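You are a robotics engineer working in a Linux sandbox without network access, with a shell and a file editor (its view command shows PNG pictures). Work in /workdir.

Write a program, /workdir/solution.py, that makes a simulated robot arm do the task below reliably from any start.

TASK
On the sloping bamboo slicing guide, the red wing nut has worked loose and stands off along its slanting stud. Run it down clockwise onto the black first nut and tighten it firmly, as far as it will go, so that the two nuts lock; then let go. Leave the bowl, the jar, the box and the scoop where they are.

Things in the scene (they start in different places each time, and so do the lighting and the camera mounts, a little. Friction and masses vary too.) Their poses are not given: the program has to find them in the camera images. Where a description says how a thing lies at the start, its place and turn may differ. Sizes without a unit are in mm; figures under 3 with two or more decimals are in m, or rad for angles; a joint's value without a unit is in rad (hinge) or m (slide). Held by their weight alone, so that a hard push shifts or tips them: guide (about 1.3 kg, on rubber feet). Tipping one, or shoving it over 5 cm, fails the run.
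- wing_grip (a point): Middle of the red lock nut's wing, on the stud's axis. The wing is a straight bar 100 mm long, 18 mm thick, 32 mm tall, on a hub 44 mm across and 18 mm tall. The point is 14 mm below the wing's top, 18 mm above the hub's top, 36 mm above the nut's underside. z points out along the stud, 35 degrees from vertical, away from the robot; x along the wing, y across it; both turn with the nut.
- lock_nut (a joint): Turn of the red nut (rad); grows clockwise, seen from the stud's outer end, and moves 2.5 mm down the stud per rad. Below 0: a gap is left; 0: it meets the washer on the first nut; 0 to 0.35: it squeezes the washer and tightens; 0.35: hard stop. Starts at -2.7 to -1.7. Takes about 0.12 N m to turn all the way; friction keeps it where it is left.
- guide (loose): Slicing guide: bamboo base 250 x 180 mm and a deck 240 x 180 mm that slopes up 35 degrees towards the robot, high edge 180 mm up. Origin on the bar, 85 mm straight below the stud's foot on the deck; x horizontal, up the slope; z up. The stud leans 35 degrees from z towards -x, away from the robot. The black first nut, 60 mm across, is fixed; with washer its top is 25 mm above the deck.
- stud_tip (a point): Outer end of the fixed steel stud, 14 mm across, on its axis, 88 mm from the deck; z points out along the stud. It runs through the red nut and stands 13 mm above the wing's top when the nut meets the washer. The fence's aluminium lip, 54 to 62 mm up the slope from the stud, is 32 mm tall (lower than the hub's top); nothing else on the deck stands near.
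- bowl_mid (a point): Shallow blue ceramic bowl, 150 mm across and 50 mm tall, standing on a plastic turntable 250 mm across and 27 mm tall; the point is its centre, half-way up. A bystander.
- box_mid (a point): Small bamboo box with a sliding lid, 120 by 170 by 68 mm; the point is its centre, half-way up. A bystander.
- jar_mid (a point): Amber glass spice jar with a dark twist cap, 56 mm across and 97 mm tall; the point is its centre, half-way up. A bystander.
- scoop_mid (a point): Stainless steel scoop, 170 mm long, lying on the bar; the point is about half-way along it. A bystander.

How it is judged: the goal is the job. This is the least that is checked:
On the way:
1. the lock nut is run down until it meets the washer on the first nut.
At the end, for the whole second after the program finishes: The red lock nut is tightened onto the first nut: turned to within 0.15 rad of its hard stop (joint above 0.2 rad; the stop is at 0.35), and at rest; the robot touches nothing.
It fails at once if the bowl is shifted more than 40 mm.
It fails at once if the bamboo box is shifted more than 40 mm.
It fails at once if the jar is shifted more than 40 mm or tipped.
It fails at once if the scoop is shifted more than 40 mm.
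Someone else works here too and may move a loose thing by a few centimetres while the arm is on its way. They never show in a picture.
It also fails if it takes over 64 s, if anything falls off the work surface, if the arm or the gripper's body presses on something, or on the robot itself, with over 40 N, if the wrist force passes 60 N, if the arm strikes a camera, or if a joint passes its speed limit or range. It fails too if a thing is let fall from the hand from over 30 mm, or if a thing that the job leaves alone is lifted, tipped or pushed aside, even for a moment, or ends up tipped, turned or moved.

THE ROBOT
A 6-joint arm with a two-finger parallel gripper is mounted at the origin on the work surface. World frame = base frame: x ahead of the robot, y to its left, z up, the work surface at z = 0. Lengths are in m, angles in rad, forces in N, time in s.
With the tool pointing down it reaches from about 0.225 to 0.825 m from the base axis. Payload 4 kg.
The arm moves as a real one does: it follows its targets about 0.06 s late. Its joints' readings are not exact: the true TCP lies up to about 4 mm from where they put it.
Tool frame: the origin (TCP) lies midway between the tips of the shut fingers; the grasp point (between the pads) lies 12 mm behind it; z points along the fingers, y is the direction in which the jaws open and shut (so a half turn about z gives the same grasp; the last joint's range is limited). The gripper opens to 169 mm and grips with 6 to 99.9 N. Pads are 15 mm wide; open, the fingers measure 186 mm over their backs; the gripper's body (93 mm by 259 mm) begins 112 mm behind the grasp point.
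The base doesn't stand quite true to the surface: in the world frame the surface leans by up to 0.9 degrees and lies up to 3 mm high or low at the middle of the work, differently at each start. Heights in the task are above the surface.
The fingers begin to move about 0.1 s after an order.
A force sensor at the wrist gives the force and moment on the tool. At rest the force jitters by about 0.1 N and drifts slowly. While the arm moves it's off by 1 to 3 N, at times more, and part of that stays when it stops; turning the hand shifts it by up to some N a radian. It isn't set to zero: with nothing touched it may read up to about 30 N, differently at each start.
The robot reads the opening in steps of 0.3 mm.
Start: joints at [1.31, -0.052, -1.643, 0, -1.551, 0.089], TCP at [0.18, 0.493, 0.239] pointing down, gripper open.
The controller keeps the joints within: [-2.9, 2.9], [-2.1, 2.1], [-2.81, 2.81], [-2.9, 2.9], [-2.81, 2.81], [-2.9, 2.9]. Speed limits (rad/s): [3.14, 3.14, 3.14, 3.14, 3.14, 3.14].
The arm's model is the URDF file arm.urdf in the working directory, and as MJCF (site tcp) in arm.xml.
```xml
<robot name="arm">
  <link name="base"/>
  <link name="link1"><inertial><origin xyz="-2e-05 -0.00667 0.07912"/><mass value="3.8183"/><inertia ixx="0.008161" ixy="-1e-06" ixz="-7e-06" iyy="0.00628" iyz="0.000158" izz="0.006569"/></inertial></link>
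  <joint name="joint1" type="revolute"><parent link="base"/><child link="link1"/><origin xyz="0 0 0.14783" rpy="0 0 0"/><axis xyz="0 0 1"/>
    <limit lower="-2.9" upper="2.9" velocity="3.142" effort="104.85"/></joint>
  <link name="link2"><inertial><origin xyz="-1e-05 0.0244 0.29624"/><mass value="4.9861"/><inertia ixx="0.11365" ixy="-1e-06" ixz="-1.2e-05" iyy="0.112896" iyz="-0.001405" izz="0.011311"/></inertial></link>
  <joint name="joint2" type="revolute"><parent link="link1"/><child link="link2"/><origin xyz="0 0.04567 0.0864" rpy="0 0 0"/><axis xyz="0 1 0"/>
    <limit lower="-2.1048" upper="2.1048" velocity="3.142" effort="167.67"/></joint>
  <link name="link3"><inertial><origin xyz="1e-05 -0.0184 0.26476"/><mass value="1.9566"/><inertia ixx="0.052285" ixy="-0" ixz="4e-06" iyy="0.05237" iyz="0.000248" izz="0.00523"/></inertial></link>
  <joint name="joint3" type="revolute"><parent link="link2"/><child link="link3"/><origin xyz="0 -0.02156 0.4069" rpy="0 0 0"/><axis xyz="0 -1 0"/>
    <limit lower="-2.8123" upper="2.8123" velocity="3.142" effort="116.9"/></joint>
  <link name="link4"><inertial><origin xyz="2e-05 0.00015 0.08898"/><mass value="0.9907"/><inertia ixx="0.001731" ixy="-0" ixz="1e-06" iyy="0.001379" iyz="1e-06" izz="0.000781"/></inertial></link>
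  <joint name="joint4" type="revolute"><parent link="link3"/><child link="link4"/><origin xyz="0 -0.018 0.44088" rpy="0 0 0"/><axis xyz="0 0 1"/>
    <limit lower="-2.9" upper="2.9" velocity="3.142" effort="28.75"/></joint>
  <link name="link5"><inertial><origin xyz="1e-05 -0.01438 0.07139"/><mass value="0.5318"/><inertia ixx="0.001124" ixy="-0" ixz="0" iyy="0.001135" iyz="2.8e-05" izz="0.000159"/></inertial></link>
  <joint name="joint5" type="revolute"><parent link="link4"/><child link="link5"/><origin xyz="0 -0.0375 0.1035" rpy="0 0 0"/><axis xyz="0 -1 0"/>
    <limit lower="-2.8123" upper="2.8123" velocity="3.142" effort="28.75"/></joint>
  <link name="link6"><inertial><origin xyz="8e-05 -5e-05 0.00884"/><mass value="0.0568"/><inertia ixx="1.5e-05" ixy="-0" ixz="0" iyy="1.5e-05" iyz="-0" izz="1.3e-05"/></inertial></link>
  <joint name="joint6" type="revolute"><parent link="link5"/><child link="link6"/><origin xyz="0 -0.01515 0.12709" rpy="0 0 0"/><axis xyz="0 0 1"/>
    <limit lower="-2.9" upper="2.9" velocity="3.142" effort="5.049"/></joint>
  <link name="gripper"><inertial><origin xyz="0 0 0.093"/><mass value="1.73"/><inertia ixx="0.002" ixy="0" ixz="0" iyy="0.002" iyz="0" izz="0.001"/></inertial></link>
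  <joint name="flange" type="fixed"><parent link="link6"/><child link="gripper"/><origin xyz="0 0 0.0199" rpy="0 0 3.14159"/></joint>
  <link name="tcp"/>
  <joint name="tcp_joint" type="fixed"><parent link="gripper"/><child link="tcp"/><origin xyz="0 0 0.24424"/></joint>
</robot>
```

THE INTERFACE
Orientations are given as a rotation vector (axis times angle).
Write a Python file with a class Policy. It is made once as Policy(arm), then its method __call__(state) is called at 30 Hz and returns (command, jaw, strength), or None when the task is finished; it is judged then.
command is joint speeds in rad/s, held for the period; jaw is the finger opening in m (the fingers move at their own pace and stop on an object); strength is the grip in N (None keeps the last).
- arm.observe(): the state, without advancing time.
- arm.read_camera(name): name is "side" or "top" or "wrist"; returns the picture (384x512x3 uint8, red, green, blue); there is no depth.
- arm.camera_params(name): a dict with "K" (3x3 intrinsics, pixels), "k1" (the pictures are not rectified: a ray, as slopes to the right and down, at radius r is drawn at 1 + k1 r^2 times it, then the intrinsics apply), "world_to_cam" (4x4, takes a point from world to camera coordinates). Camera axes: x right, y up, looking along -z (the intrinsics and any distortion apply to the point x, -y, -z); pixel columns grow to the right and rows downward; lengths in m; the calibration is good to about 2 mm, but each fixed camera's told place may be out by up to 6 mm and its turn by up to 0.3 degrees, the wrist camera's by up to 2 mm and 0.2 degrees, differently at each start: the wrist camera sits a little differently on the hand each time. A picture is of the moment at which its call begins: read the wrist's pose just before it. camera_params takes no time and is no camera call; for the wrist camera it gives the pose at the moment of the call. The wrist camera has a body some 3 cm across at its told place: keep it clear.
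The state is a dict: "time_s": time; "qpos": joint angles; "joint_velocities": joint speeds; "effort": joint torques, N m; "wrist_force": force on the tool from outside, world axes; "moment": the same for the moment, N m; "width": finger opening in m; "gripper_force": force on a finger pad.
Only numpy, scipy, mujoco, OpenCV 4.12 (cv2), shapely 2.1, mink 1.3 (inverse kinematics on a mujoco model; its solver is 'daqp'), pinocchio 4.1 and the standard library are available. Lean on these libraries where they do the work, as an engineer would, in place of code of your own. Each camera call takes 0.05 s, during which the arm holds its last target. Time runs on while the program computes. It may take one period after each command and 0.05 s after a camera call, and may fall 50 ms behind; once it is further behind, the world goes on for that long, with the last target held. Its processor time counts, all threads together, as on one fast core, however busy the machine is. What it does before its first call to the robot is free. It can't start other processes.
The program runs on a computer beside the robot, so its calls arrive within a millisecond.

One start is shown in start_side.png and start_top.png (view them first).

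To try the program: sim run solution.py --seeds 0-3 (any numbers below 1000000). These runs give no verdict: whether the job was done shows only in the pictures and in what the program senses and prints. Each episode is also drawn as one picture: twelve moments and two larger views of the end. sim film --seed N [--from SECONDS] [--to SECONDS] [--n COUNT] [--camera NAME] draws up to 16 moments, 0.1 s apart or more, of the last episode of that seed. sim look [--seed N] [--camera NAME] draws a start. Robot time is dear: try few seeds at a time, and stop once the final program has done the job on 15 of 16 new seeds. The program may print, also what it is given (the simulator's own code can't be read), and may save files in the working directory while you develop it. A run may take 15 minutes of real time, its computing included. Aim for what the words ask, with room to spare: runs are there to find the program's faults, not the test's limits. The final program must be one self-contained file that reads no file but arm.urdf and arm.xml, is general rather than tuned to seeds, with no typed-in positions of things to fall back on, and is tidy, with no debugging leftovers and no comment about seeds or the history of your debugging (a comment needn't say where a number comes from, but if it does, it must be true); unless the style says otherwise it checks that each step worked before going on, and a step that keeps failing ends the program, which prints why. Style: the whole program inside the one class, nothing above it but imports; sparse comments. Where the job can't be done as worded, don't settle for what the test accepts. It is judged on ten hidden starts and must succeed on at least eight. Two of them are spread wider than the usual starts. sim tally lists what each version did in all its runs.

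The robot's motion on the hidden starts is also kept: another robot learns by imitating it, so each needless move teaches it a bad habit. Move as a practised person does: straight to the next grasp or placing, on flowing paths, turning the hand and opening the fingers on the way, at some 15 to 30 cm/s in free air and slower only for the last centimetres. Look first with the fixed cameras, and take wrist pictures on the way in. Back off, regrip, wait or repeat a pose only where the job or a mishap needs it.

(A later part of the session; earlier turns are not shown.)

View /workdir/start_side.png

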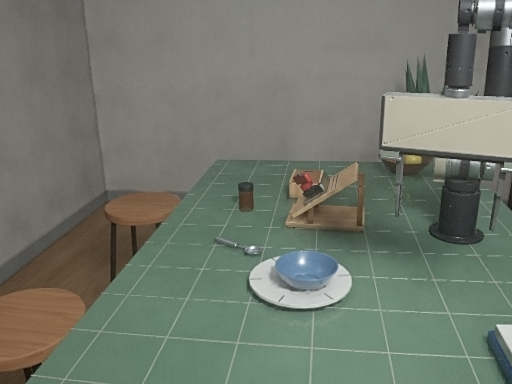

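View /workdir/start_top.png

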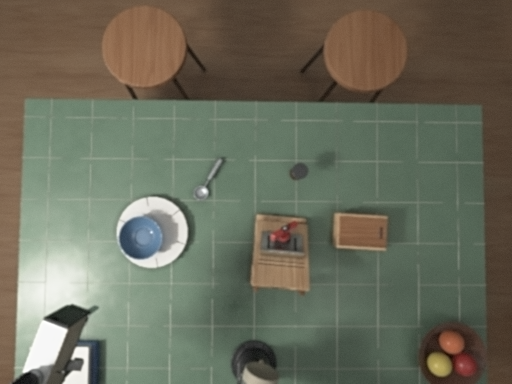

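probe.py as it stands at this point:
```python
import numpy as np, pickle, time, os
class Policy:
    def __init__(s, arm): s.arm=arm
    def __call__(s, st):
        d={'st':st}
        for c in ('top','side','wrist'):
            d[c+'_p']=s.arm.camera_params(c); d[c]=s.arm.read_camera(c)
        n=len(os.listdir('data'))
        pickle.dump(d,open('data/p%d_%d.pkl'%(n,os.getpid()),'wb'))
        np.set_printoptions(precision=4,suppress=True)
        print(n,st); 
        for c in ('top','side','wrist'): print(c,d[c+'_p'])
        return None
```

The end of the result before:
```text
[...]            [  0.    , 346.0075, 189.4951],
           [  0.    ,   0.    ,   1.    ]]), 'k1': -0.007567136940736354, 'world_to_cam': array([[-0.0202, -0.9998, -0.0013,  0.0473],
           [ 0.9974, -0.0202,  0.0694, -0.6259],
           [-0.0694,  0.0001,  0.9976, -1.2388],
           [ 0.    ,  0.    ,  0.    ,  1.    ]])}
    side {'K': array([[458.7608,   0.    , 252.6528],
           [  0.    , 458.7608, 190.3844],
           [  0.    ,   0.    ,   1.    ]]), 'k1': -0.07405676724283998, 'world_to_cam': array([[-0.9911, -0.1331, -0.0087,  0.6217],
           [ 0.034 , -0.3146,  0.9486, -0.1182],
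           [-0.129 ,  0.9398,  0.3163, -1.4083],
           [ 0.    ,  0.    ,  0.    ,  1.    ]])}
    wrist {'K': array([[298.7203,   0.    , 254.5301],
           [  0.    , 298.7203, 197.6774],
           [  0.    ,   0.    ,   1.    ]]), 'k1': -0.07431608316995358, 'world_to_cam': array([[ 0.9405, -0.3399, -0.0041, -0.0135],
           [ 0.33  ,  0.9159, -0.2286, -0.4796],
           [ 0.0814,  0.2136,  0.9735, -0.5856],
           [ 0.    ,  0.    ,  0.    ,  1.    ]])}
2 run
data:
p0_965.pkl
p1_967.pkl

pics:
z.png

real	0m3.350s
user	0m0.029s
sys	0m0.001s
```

```bash
cd /workdir; sed -i 's/^        np.set_print.*//; s/^        print(n,st); //; s/^        for c in (.top.,.side.,.wrist.): print.*//' probe.py; sim run probe.py --seeds 2-19 | tail -3; cat > v.py <<'E'
import pickle,glob,cv2,numpy as np
fs=sorted(glob.glob('data/p*.pkl'),key=lambda f:int(f.split('_')[-1][:-4]))
print(fs)
D=[pickle.load(open(f,'rb')) for f in fs]
for c in ('top','side'):
    cv2.imwrite('pics/%s.png'%c,np.vstack([np.hstack([d[c][:,:,::-1] for d in D[i*4:i*4+4]]) for i in range(4)]))
cv2.imwrite('pics/wrist.png',np.hstack([d['wrist'][:,:,::-1] for d in D[:2]]))
import mujoco
m=mujoco.MjModel.from_xml_path('arm.xml');da=mujoco.MjData(m)
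np.set_printoptions(precision=4,suppress=True)
for d in D[:4]:
    da.qpos[:]=d['st']['qpos'];mujoco.mj_kinematics(m,da)
    T=np.eye(4);T[:3,:3]=da.site_xmat[0].reshape(3,3);T[:3,3]=da.site_xpos[0]
    print(T);print(np.linalg.inv(d['wrist_p']['world_to_cam']@T))
    print(np.linalg.inv(d['top_p']['world_to_cam'])[:3,3],np.linalg.inv(d['side_p']['world_to_cam'])[:3,3])
E
python v.py
```

View /workdir/pics/top.png

View /workdir/pics/side.png

View /workdir/pics/wrist.png

```text
seed 19: ran (1.45 s)
  peaks (forces smoothed over 0.04 s; joint_speed as a share of its limit): {'wrist_N': 0.02, 'joint_speed': 0.0}
18 run
['data/p0_965.pkl', 'data/p1_967.pkl', 'data/p4_1242.pkl', 'data/p3_1243.pkl', 'data/p2_1245.pkl', 'data/p5_1246.pkl', 'data/p7_1751.pkl', 'data/p6_1754.pkl', 'data/p8_1757.pkl', 'data/p9_1760.pkl', 'data/p12_2259.pkl', 'data/p11_2262.pkl', 'data/p10_2265.pkl', 'data/p13_2268.pkl', 'data/p14_2767.pkl', 'data/p15_2770.pkl', 'data/p16_2773.pkl', 'data/p17_2776.pkl', 'data/p18_3275.pkl', 'data/p19_3278.pkl']
[[ 0.3429  0.9394 -0.0035  0.1787]
 [ 0.9394 -0.3429  0.0005  0.4933]
 [-0.0007 -0.0035 -1.      0.2372]
 [ 0.      0.      0.      1.    ]]
[[ 0.0002  0.9744  0.2246  0.0765]
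 [ 1.     -0.0004  0.0009  0.0151]
 [ 0.001   0.2246 -0.9744 -0.2236]
 [ 0.      0.      0.      1.    ]]
[0.5412 0.0127 1.2599] [0.4321 1.3497 0.5613]
[[ 0.3401  0.9404 -0.0043  0.1775]
 [ 0.9404 -0.3401 -0.0028  0.4923]
 [-0.0041 -0.0031 -1.      0.2372]
 [ 0.      0.      0.      1.    ]]
[[ 0.0002  0.9744  0.2246  0.0765]
 [ 1.     -0.0004  0.0009  0.0151]
 [ 0.001   0.2246 -0.9744 -0.2236]
 [ 0.      0.      0.      1.    ]]
[0.5393 0.0348 1.2793] [0.4385 1.3692 0.563 ]
[[ 0.3432  0.9393 -0.0035  0.1788]
 [ 0.9393 -0.3432  0.0005  0.4933]
 [-0.0007 -0.0035 -1.      0.2372]
 [ 0.      0.      0.      1.    ]]
[[ 0.0002  0.9744  0.2246  0.0765]
 [ 1.     -0.0004  0.0009  0.0151]
 [ 0.001   0.2246 -0.9744 -0.2236]
 [ 0.      0.      0.      1.    ]]
[0.5314 0.0373 1.283 ] [0.4262 1.3665 0.5966]
[[ 0.343   0.9393 -0.0036  0.1785]
 [ 0.9393 -0.343   0.0005  0.4934]
 [-0.0007 -0.0035 -1.      0.2372]
 [ 0.      0.      0.      1.    ]]
[[ 0.0002  0.9744  0.2246  0.0765]
 [ 1.     -0.0005  0.0009  0.0151]
 [ 0.001   0.2246 -0.9744 -0.2236]
 [ 0.      0.      0.      1.    ]]
[0.5287 0.0284 1.2811] [0.4033 1.3759 0.5486]
```

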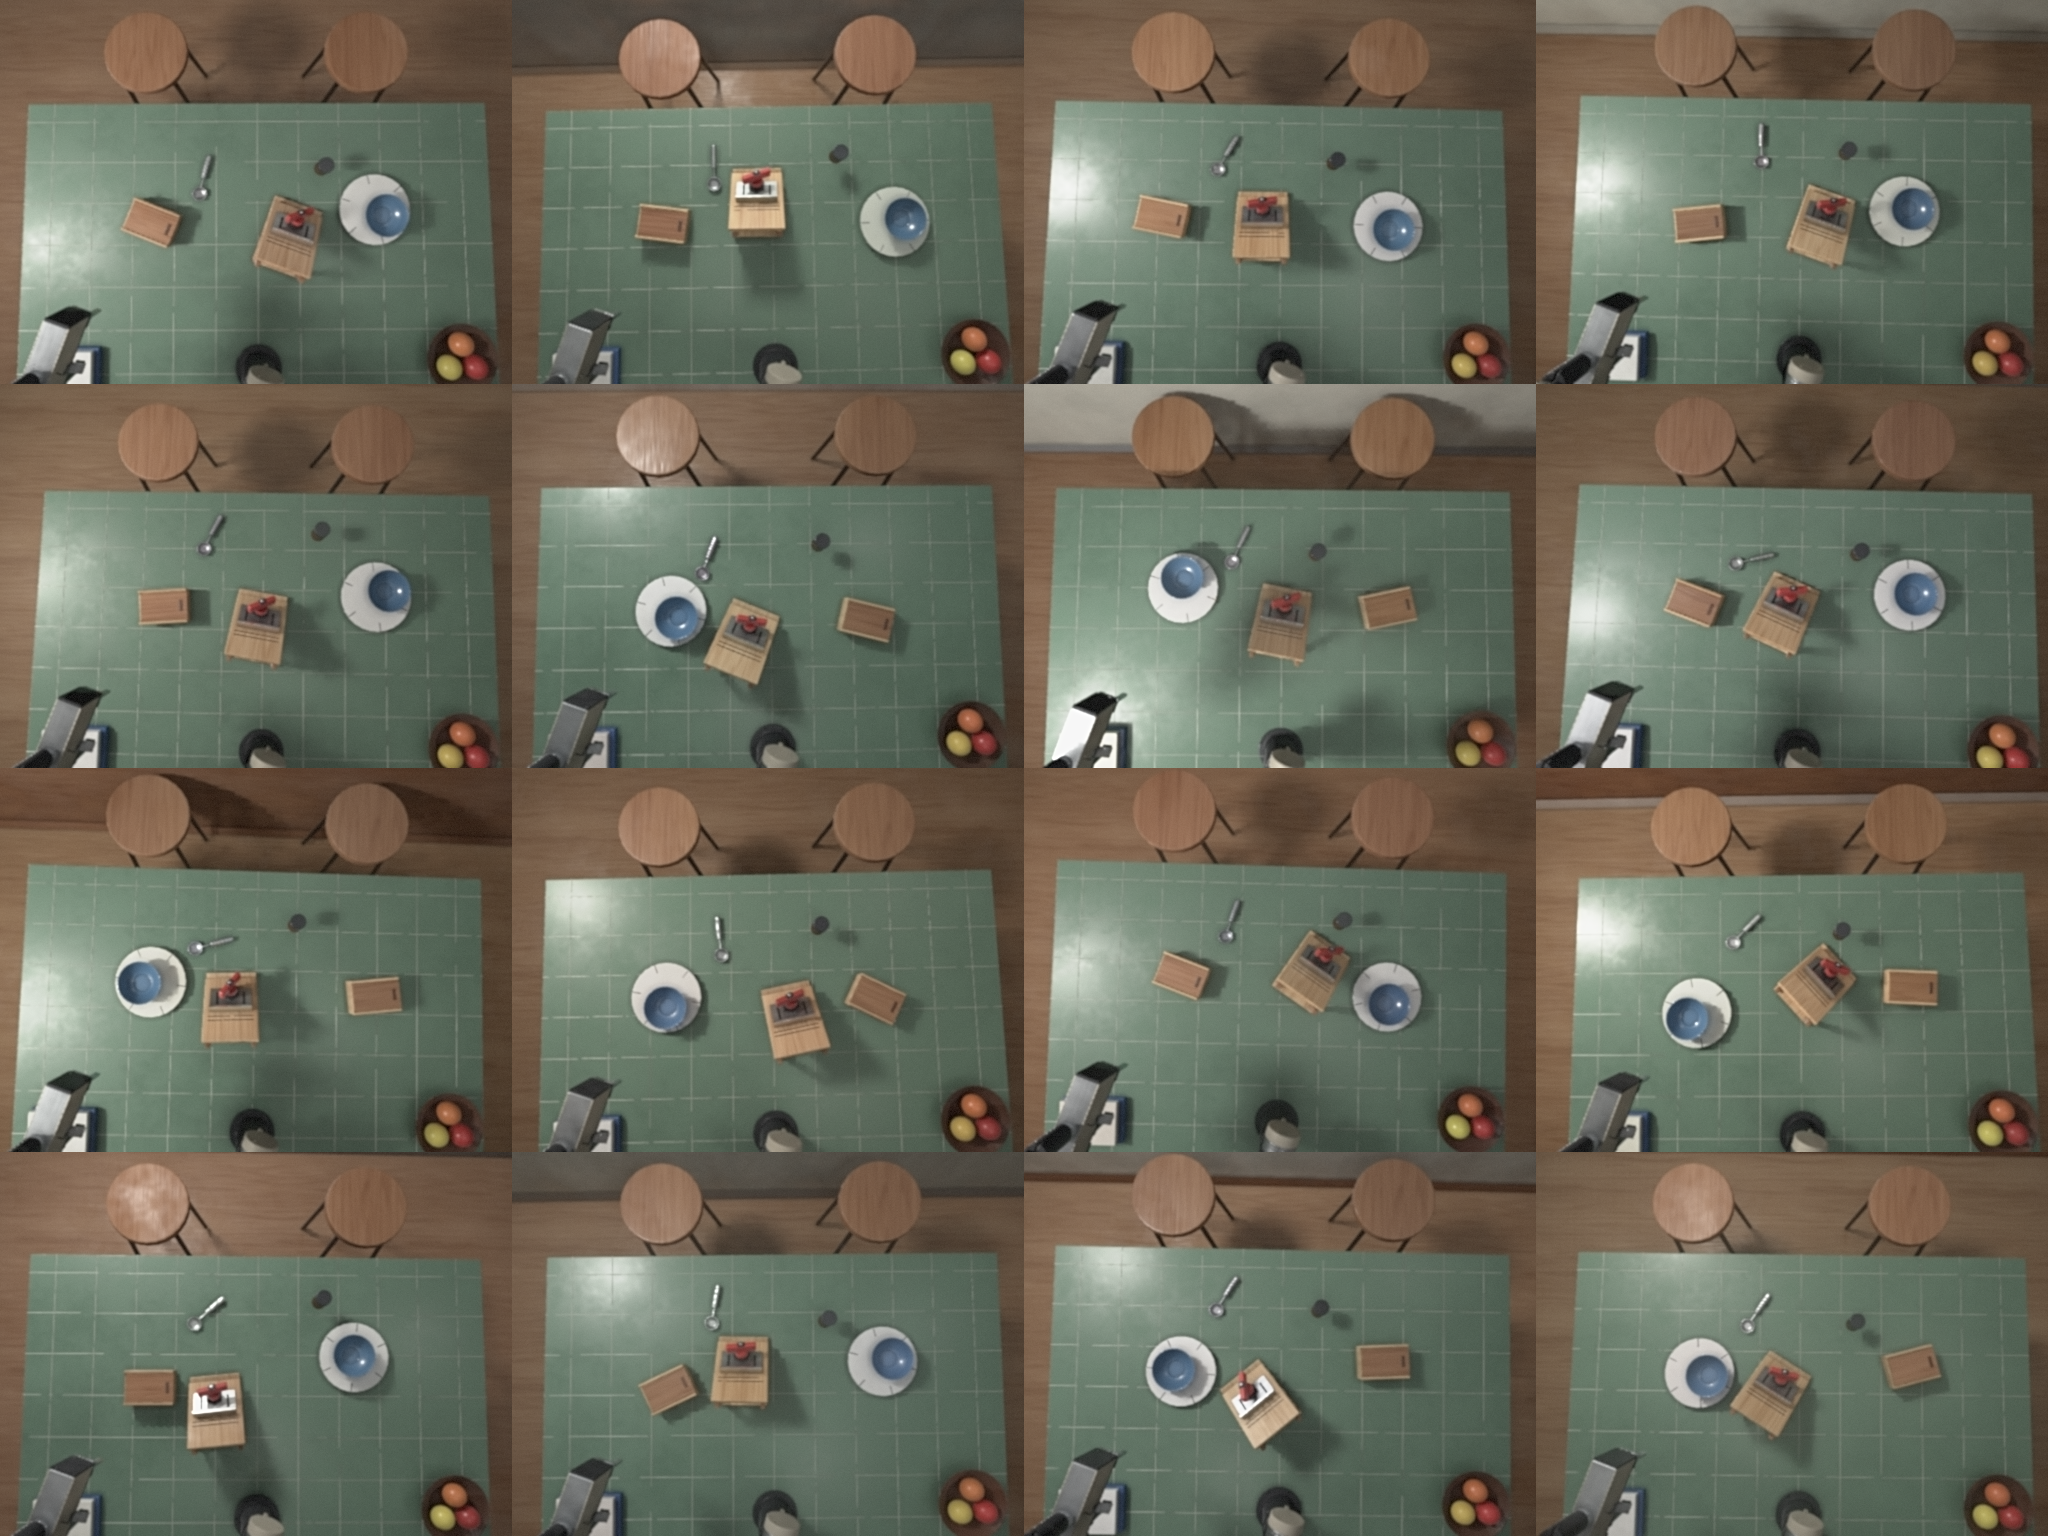

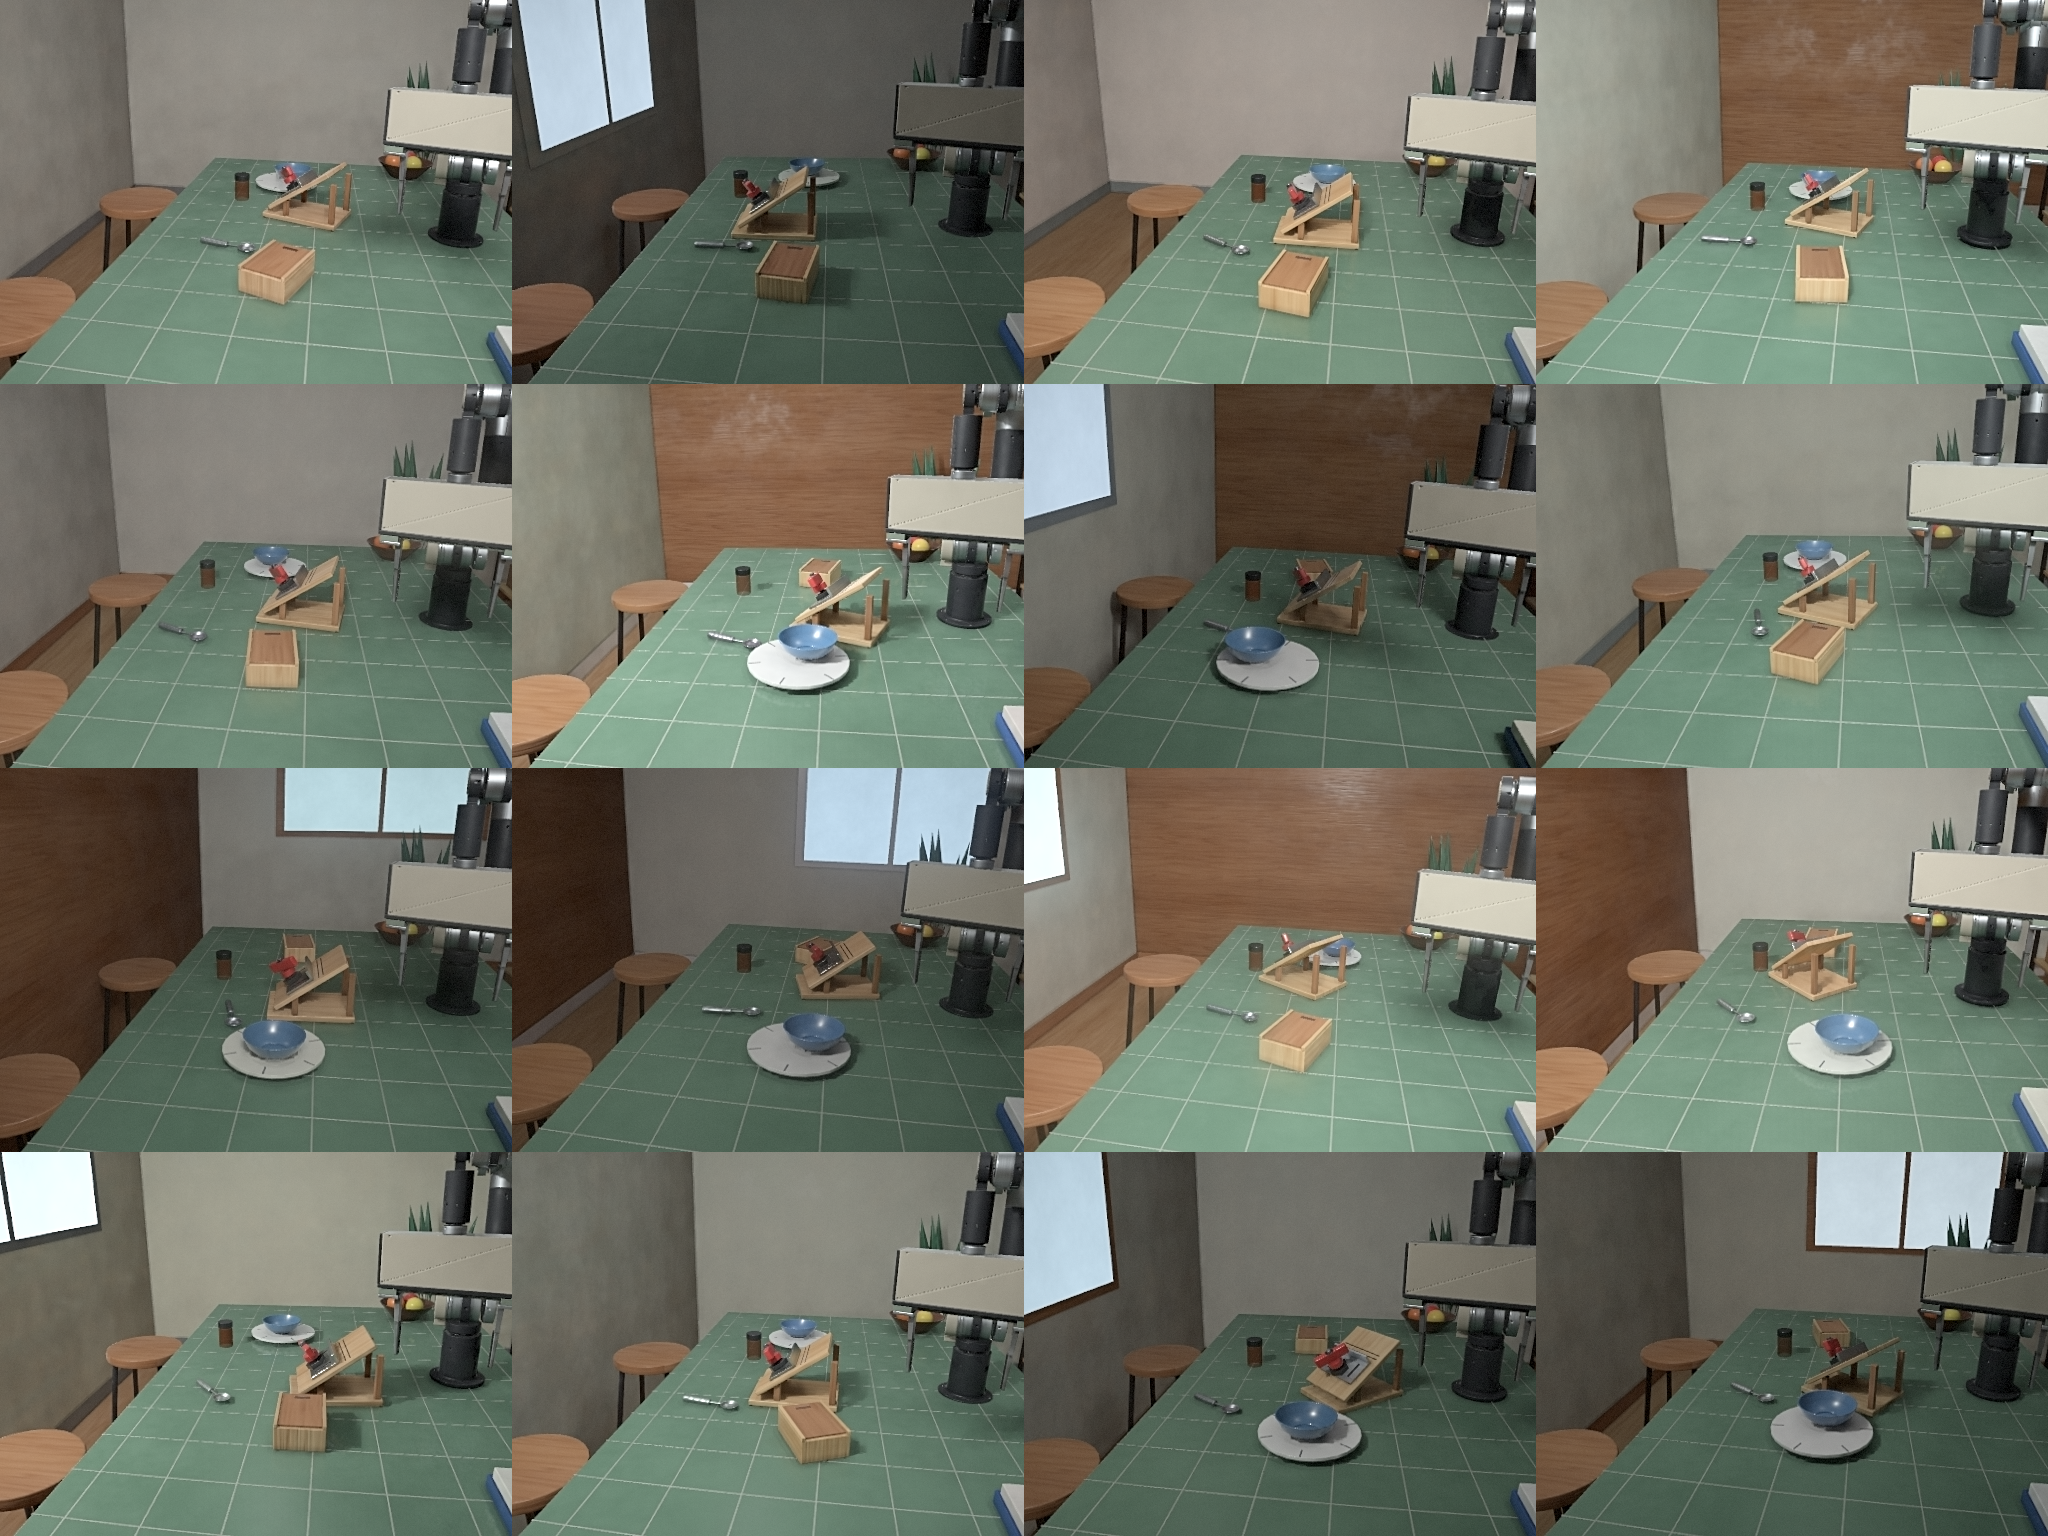

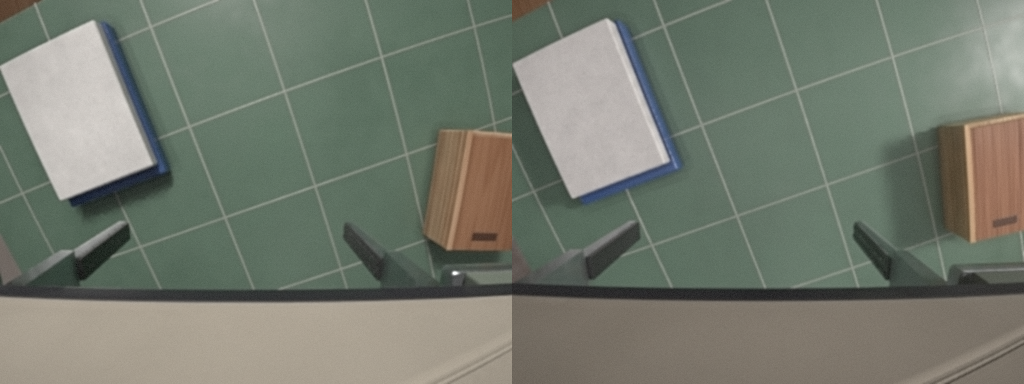

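```bash
cd /workdir; cat > c1.py <<'E'
import pickle,glob,cv2,numpy as np,time
from scipy.spatial.transform import Rotation as Rot
fs=sorted(glob.glob('data/p*.pkl'),key=lambda f:int(f.split('_')[-1][:-4]))
D=[pickle.load(open(f,'rb')) for f in fs]
def proj(P,c):
    T=c['world_to_cam'];p=P@T[:3,:3].T+T[:3,3]
    s=np.stack([p[...,0],-p[...,1]],-1)/-p[...,2:]
    s=s*(1+c['k1']*(s*s).sum(-1,keepdims=True));K=c['K']
    return s*[K[0,0],K[1,1]]+K[:2,2]
def feats(im):
    f=im.astype(np.float32);r,g,b=f[...,0],f[...,1],f[...,2]
    return ((r-g)-1.2*np.maximum(g-b,0))/(r+15), (r-g)/(r+g+15)
if __name__=='__main__':
    rows=[]
    for d in D[:16]:
        red,wood=feats(d['top'])
        n,l,st,ce=cv2.connectedComponentsWithStats((red>.3).astype(np.uint8))
        print([(st[i,4],ce[i].round()) for i in range(1,n) if st[i,4]>10])
        i=min([i for i in range(1,n) if st[i,4]>40],key=lambda i:abs(ce[i][0]-256));u,v=ce[i].astype(int)
        s=np.s_[v-35:v+70,u-55:u+55]
        g=lambda a:cv2.cvtColor(np.clip(a,0,255).astype(np.uint8),cv2.COLOR_GRAY2BGR)
        rows.append(cv2.resize(np.vstack([d['top'][s][...,::-1],g(red[s]*400),g(wood[s]*600+128)]),None,fx=2.2,fy=2.2,interpolation=cv2.INTER_CUBIC))
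    cv2.imwrite('pics/z.png',np.vstack([np.hstack(rows[:8]),np.hstack(rows[8:])]))
E
python c1.py
```

View /workdir/pics/z.png

```text
[(np.int32(36), array([308., 211.])), (np.int32(186), array([295., 220.])), (np.int32(548), array([475., 367.]))]
[(np.int32(204), array([244., 178.])), (np.int32(513), array([477., 361.]))]
[(np.int32(248), array([237., 205.])), (np.int32(474), array([464., 365.]))]
[(np.int32(232), array([293., 206.])), (np.int32(502), array([474., 363.]))]
[(np.int32(233), array([260., 223.])), (np.int32(524), array([476., 372.]))]
[(np.int32(217), array([238., 238.])), (np.int32(528), array([472., 358.]))]
[(np.int32(212), array([261., 218.])), (np.int32(454), array([469., 369.]))]
[(np.int32(301), array([254., 210.])), (np.int32(506), array([480., 373.]))]
[(np.int32(36), array([235., 210.])), (np.int32(119), array([228., 222.])), (np.int32(480), array([461., 367.]))]
[(np.int32(208), array([278., 232.])), (np.int32(498), array([476., 359.]))]
[(np.int32(159), array([300., 187.])), (np.int32(25), array([314., 182.])), (np.int32(476), array([458., 358.]))]
[(np.int32(276), array([296., 201.])), (np.int32(488), array([480., 364.]))]
[(np.int32(183), array([213., 239.])), (np.int32(470), array([468., 364.]))]
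[(np.int32(228), array([229., 197.])), (np.int32(506), array([473., 359.]))]
[(np.int32(25), array([218., 225.])), (np.int32(126), array([223., 239.])), (np.int32(521), array([464., 360.]))]
[(np.int32(175), array([246., 223.])), (np.int32(457), array([475., 365.]))]
```

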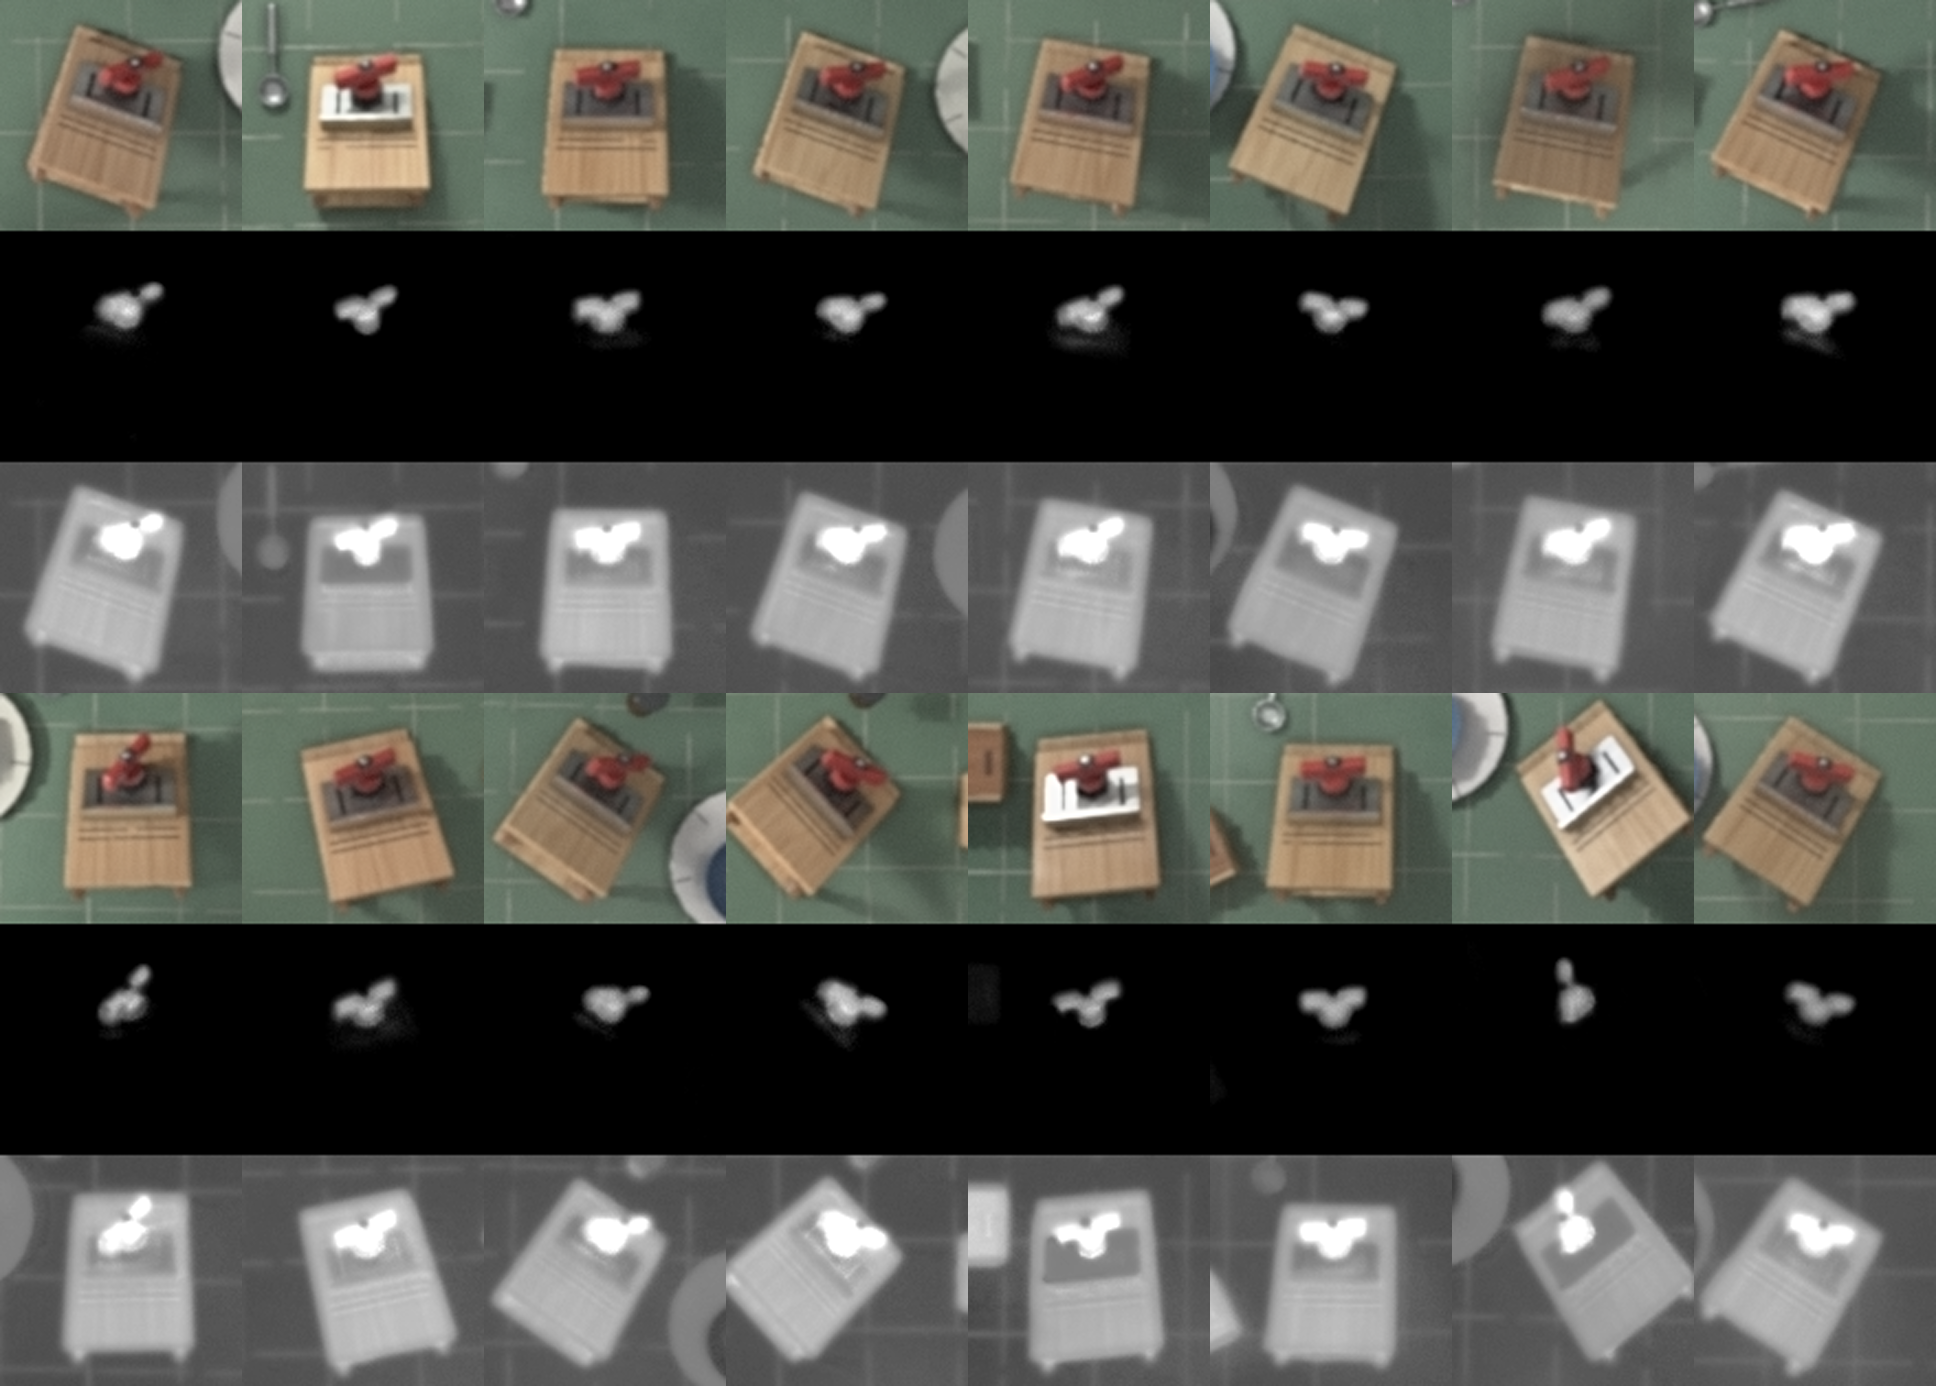

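```bash
cd /workdir; cat > c2.py <<'E'
from c1 import *
TILT=np.radians(35)
def frames(p):
    Rg=Rot.from_euler('z',p[3]).as_matrix();Rd=Rg@Rot.from_euler('y',-TILT).as_matrix()
    o=np.array([p[0],p[1],p[2]]);f=o+[0,0,.085]
    return dict(guide=(Rg,o),deck=(Rd,f),nut=(Rd@Rot.from_euler('z',-p[4]).as_matrix(),f+Rd[:,2]*(.025-.0025*p[4])))
def box(x,y,z): return np.array([[a,b,c] for a in x for b in y for c in z])
def cyl(r,z,n=24,x=0): 
    t=np.arange(n)*2*np.pi/n;return np.array([[x+r*np.cos(a),r*np.sin(a),c] for a in t for c in z])
PARTS=[('deck',box((-.0744,.1656),(-.09,.09),(-.012,0))),('guide',box((-.09,.16),(-.09,.09),(.003,.018))),
('nut',box((-.05,.05),(-.009,.009),(.018,.05))),('nut',cyl(.022,(0,.018))),('deck',cyl(.007,(.08,.088))),('deck',box((.054,.062),(-.07,.07),(0,.032)))]
def draw(im,c,p,k=6,parts=PARTS,half=60):
    F=frames(p);u=proj(F['nut'][1],c).astype(int);big=cv2.resize(im[...,::-1].copy(),None,fx=k,fy=k,interpolation=cv2.INTER_CUBIC)
    for f,V in parts:
        uv=(proj(V@F[f][0].T+F[f][1],c)+.5)*k-.5
        cv2.polylines(big,[cv2.convexHull((uv*16).astype(np.int32))],True,(255,255,0),1,cv2.LINE_AA,4)
    if half is None: return big
    return big[(u[1]-half)*k:(u[1]+half)*k,(u[0]-half)*k:(u[0]+half)*k]
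def samp(f,uv): 
    s=uv.shape[:-1];uv=uv.reshape(-1,uv.shape[-2],2).astype(np.float32);return cv2.remap(f,uv,None,cv2.INTER_LINEAR,borderMode=cv2.BORDER_REPLICATE).reshape(s)
def coarse(d):
    from scipy.optimize import minimize
    c=d['top_p'];red,wood=feats(d['top'])
    n,l,st,ce=cv2.connectedComponentsWithStats(cv2.dilate((red>.3).astype(np.uint8),np.ones((5,5))))
    i=min([i for i in range(1,n) if st[i,4]>100],key=lambda i:abs(ce[i][0]-256))
    T=np.linalg.inv(c['world_to_cam']);s=(ce[i]-c['K'][:2,2])/c['K'][0,0];r=T[:3,:3]@[s[0],-s[1],-1];P=T[:3,3]+r*(.132-T[2,3])/r[2]
    u=np.linspace(-.06,.15,15);ins=np.array([[a,b*.083,0] for a in u for b in(-1,1)]);out=ins*[1,.097/.083,1]
    g=np.array([[a,b,z] for a in np.linspace(-.045,.045,10) for b in (-.005,.005) for z in (.025,.045) if abs(a)>.012]+[[.015*np.cos(a),.015*np.sin(a),.009] for a in range(6)])
    def sc(p):
        F=frames(p);R,o=F['deck'];w=np.clip(wood,-.05,.1)
        return -(samp(w,proj(ins@R.T+o,c)).mean()-samp(w,proj(out@R.T+o,c)).mean())*5-samp(np.clip(red,0,.5),proj(g@F['nut'][0].T+F['nut'][1],c)).mean()
    C=[[P[0]+.034*np.cos(y),P[1]+.034*np.sin(y),0,y,q] for y in np.pi+np.arange(-1.2,1.2,.1) for q in (-2.6,-2.2,-1.8)]
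    p=np.array(min(C,key=sc));S=np.array([.01,.01,0,.1,.2])
    r=minimize(lambda x:sc(p+x*S),np.zeros(5),method='Nelder-Mead',options=dict(initial_simplex=np.vstack([np.zeros(5),np.eye(5)])))
    return p+r.x*S
if __name__=='__main__':
    np.set_printoptions(precision=3,suppress=True);rows=[]
    for d in D:
        p=coarse(d);print(p);rows.append(np.vstack([draw(d[c],d[c+'_p'],p,4) for c in('top','side')]))
    cv2.imwrite('pics/z.png',np.vstack([np.hstack(rows[:4]),np.hstack(rows[8:12])]))
E
python c2.py
```

View /workdir/pics/z.png

```text
[ 0.502 -0.119  0.     2.781 -2.4  ]
[ 0.629  0.061  0.     3.139 -2.049]
[ 0.543  0.068  0.     3.148 -1.822]
[ 0.522 -0.086  0.     2.811 -2.203]
[ 0.486  0.013  0.     2.973 -2.293]
[ 0.423  0.083  0.     2.742 -1.874]
[ 0.502 -0.008  0.     2.952 -2.181]
[ 0.522  0.044  0.     2.756 -2.228]
[ 0.489  0.084  0.     3.18  -2.547]
[ 0.457 -0.059  0.     3.329 -1.821]
[ 0.591 -0.135  0.     2.538 -2.495]
[ 0.557 -0.084  0.     2.315 -2.148]
[ 0.427  0.151  0.     3.239 -1.776]
[ 0.565  0.111  0.     3.108 -1.739]
[ 0.423  0.103  0.     3.868 -2.786]
[ 0.47   0.078  0.     2.595 -1.947]
[ 0.537 -0.117  0.     3.015 -2.43 ]
[ 0.501  0.088  0.     3.356 -1.893]
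[ 0.52   0.016  0.     3.096 -2.668]
[ 0.538  0.064  0.     2.54  -2.214]
```

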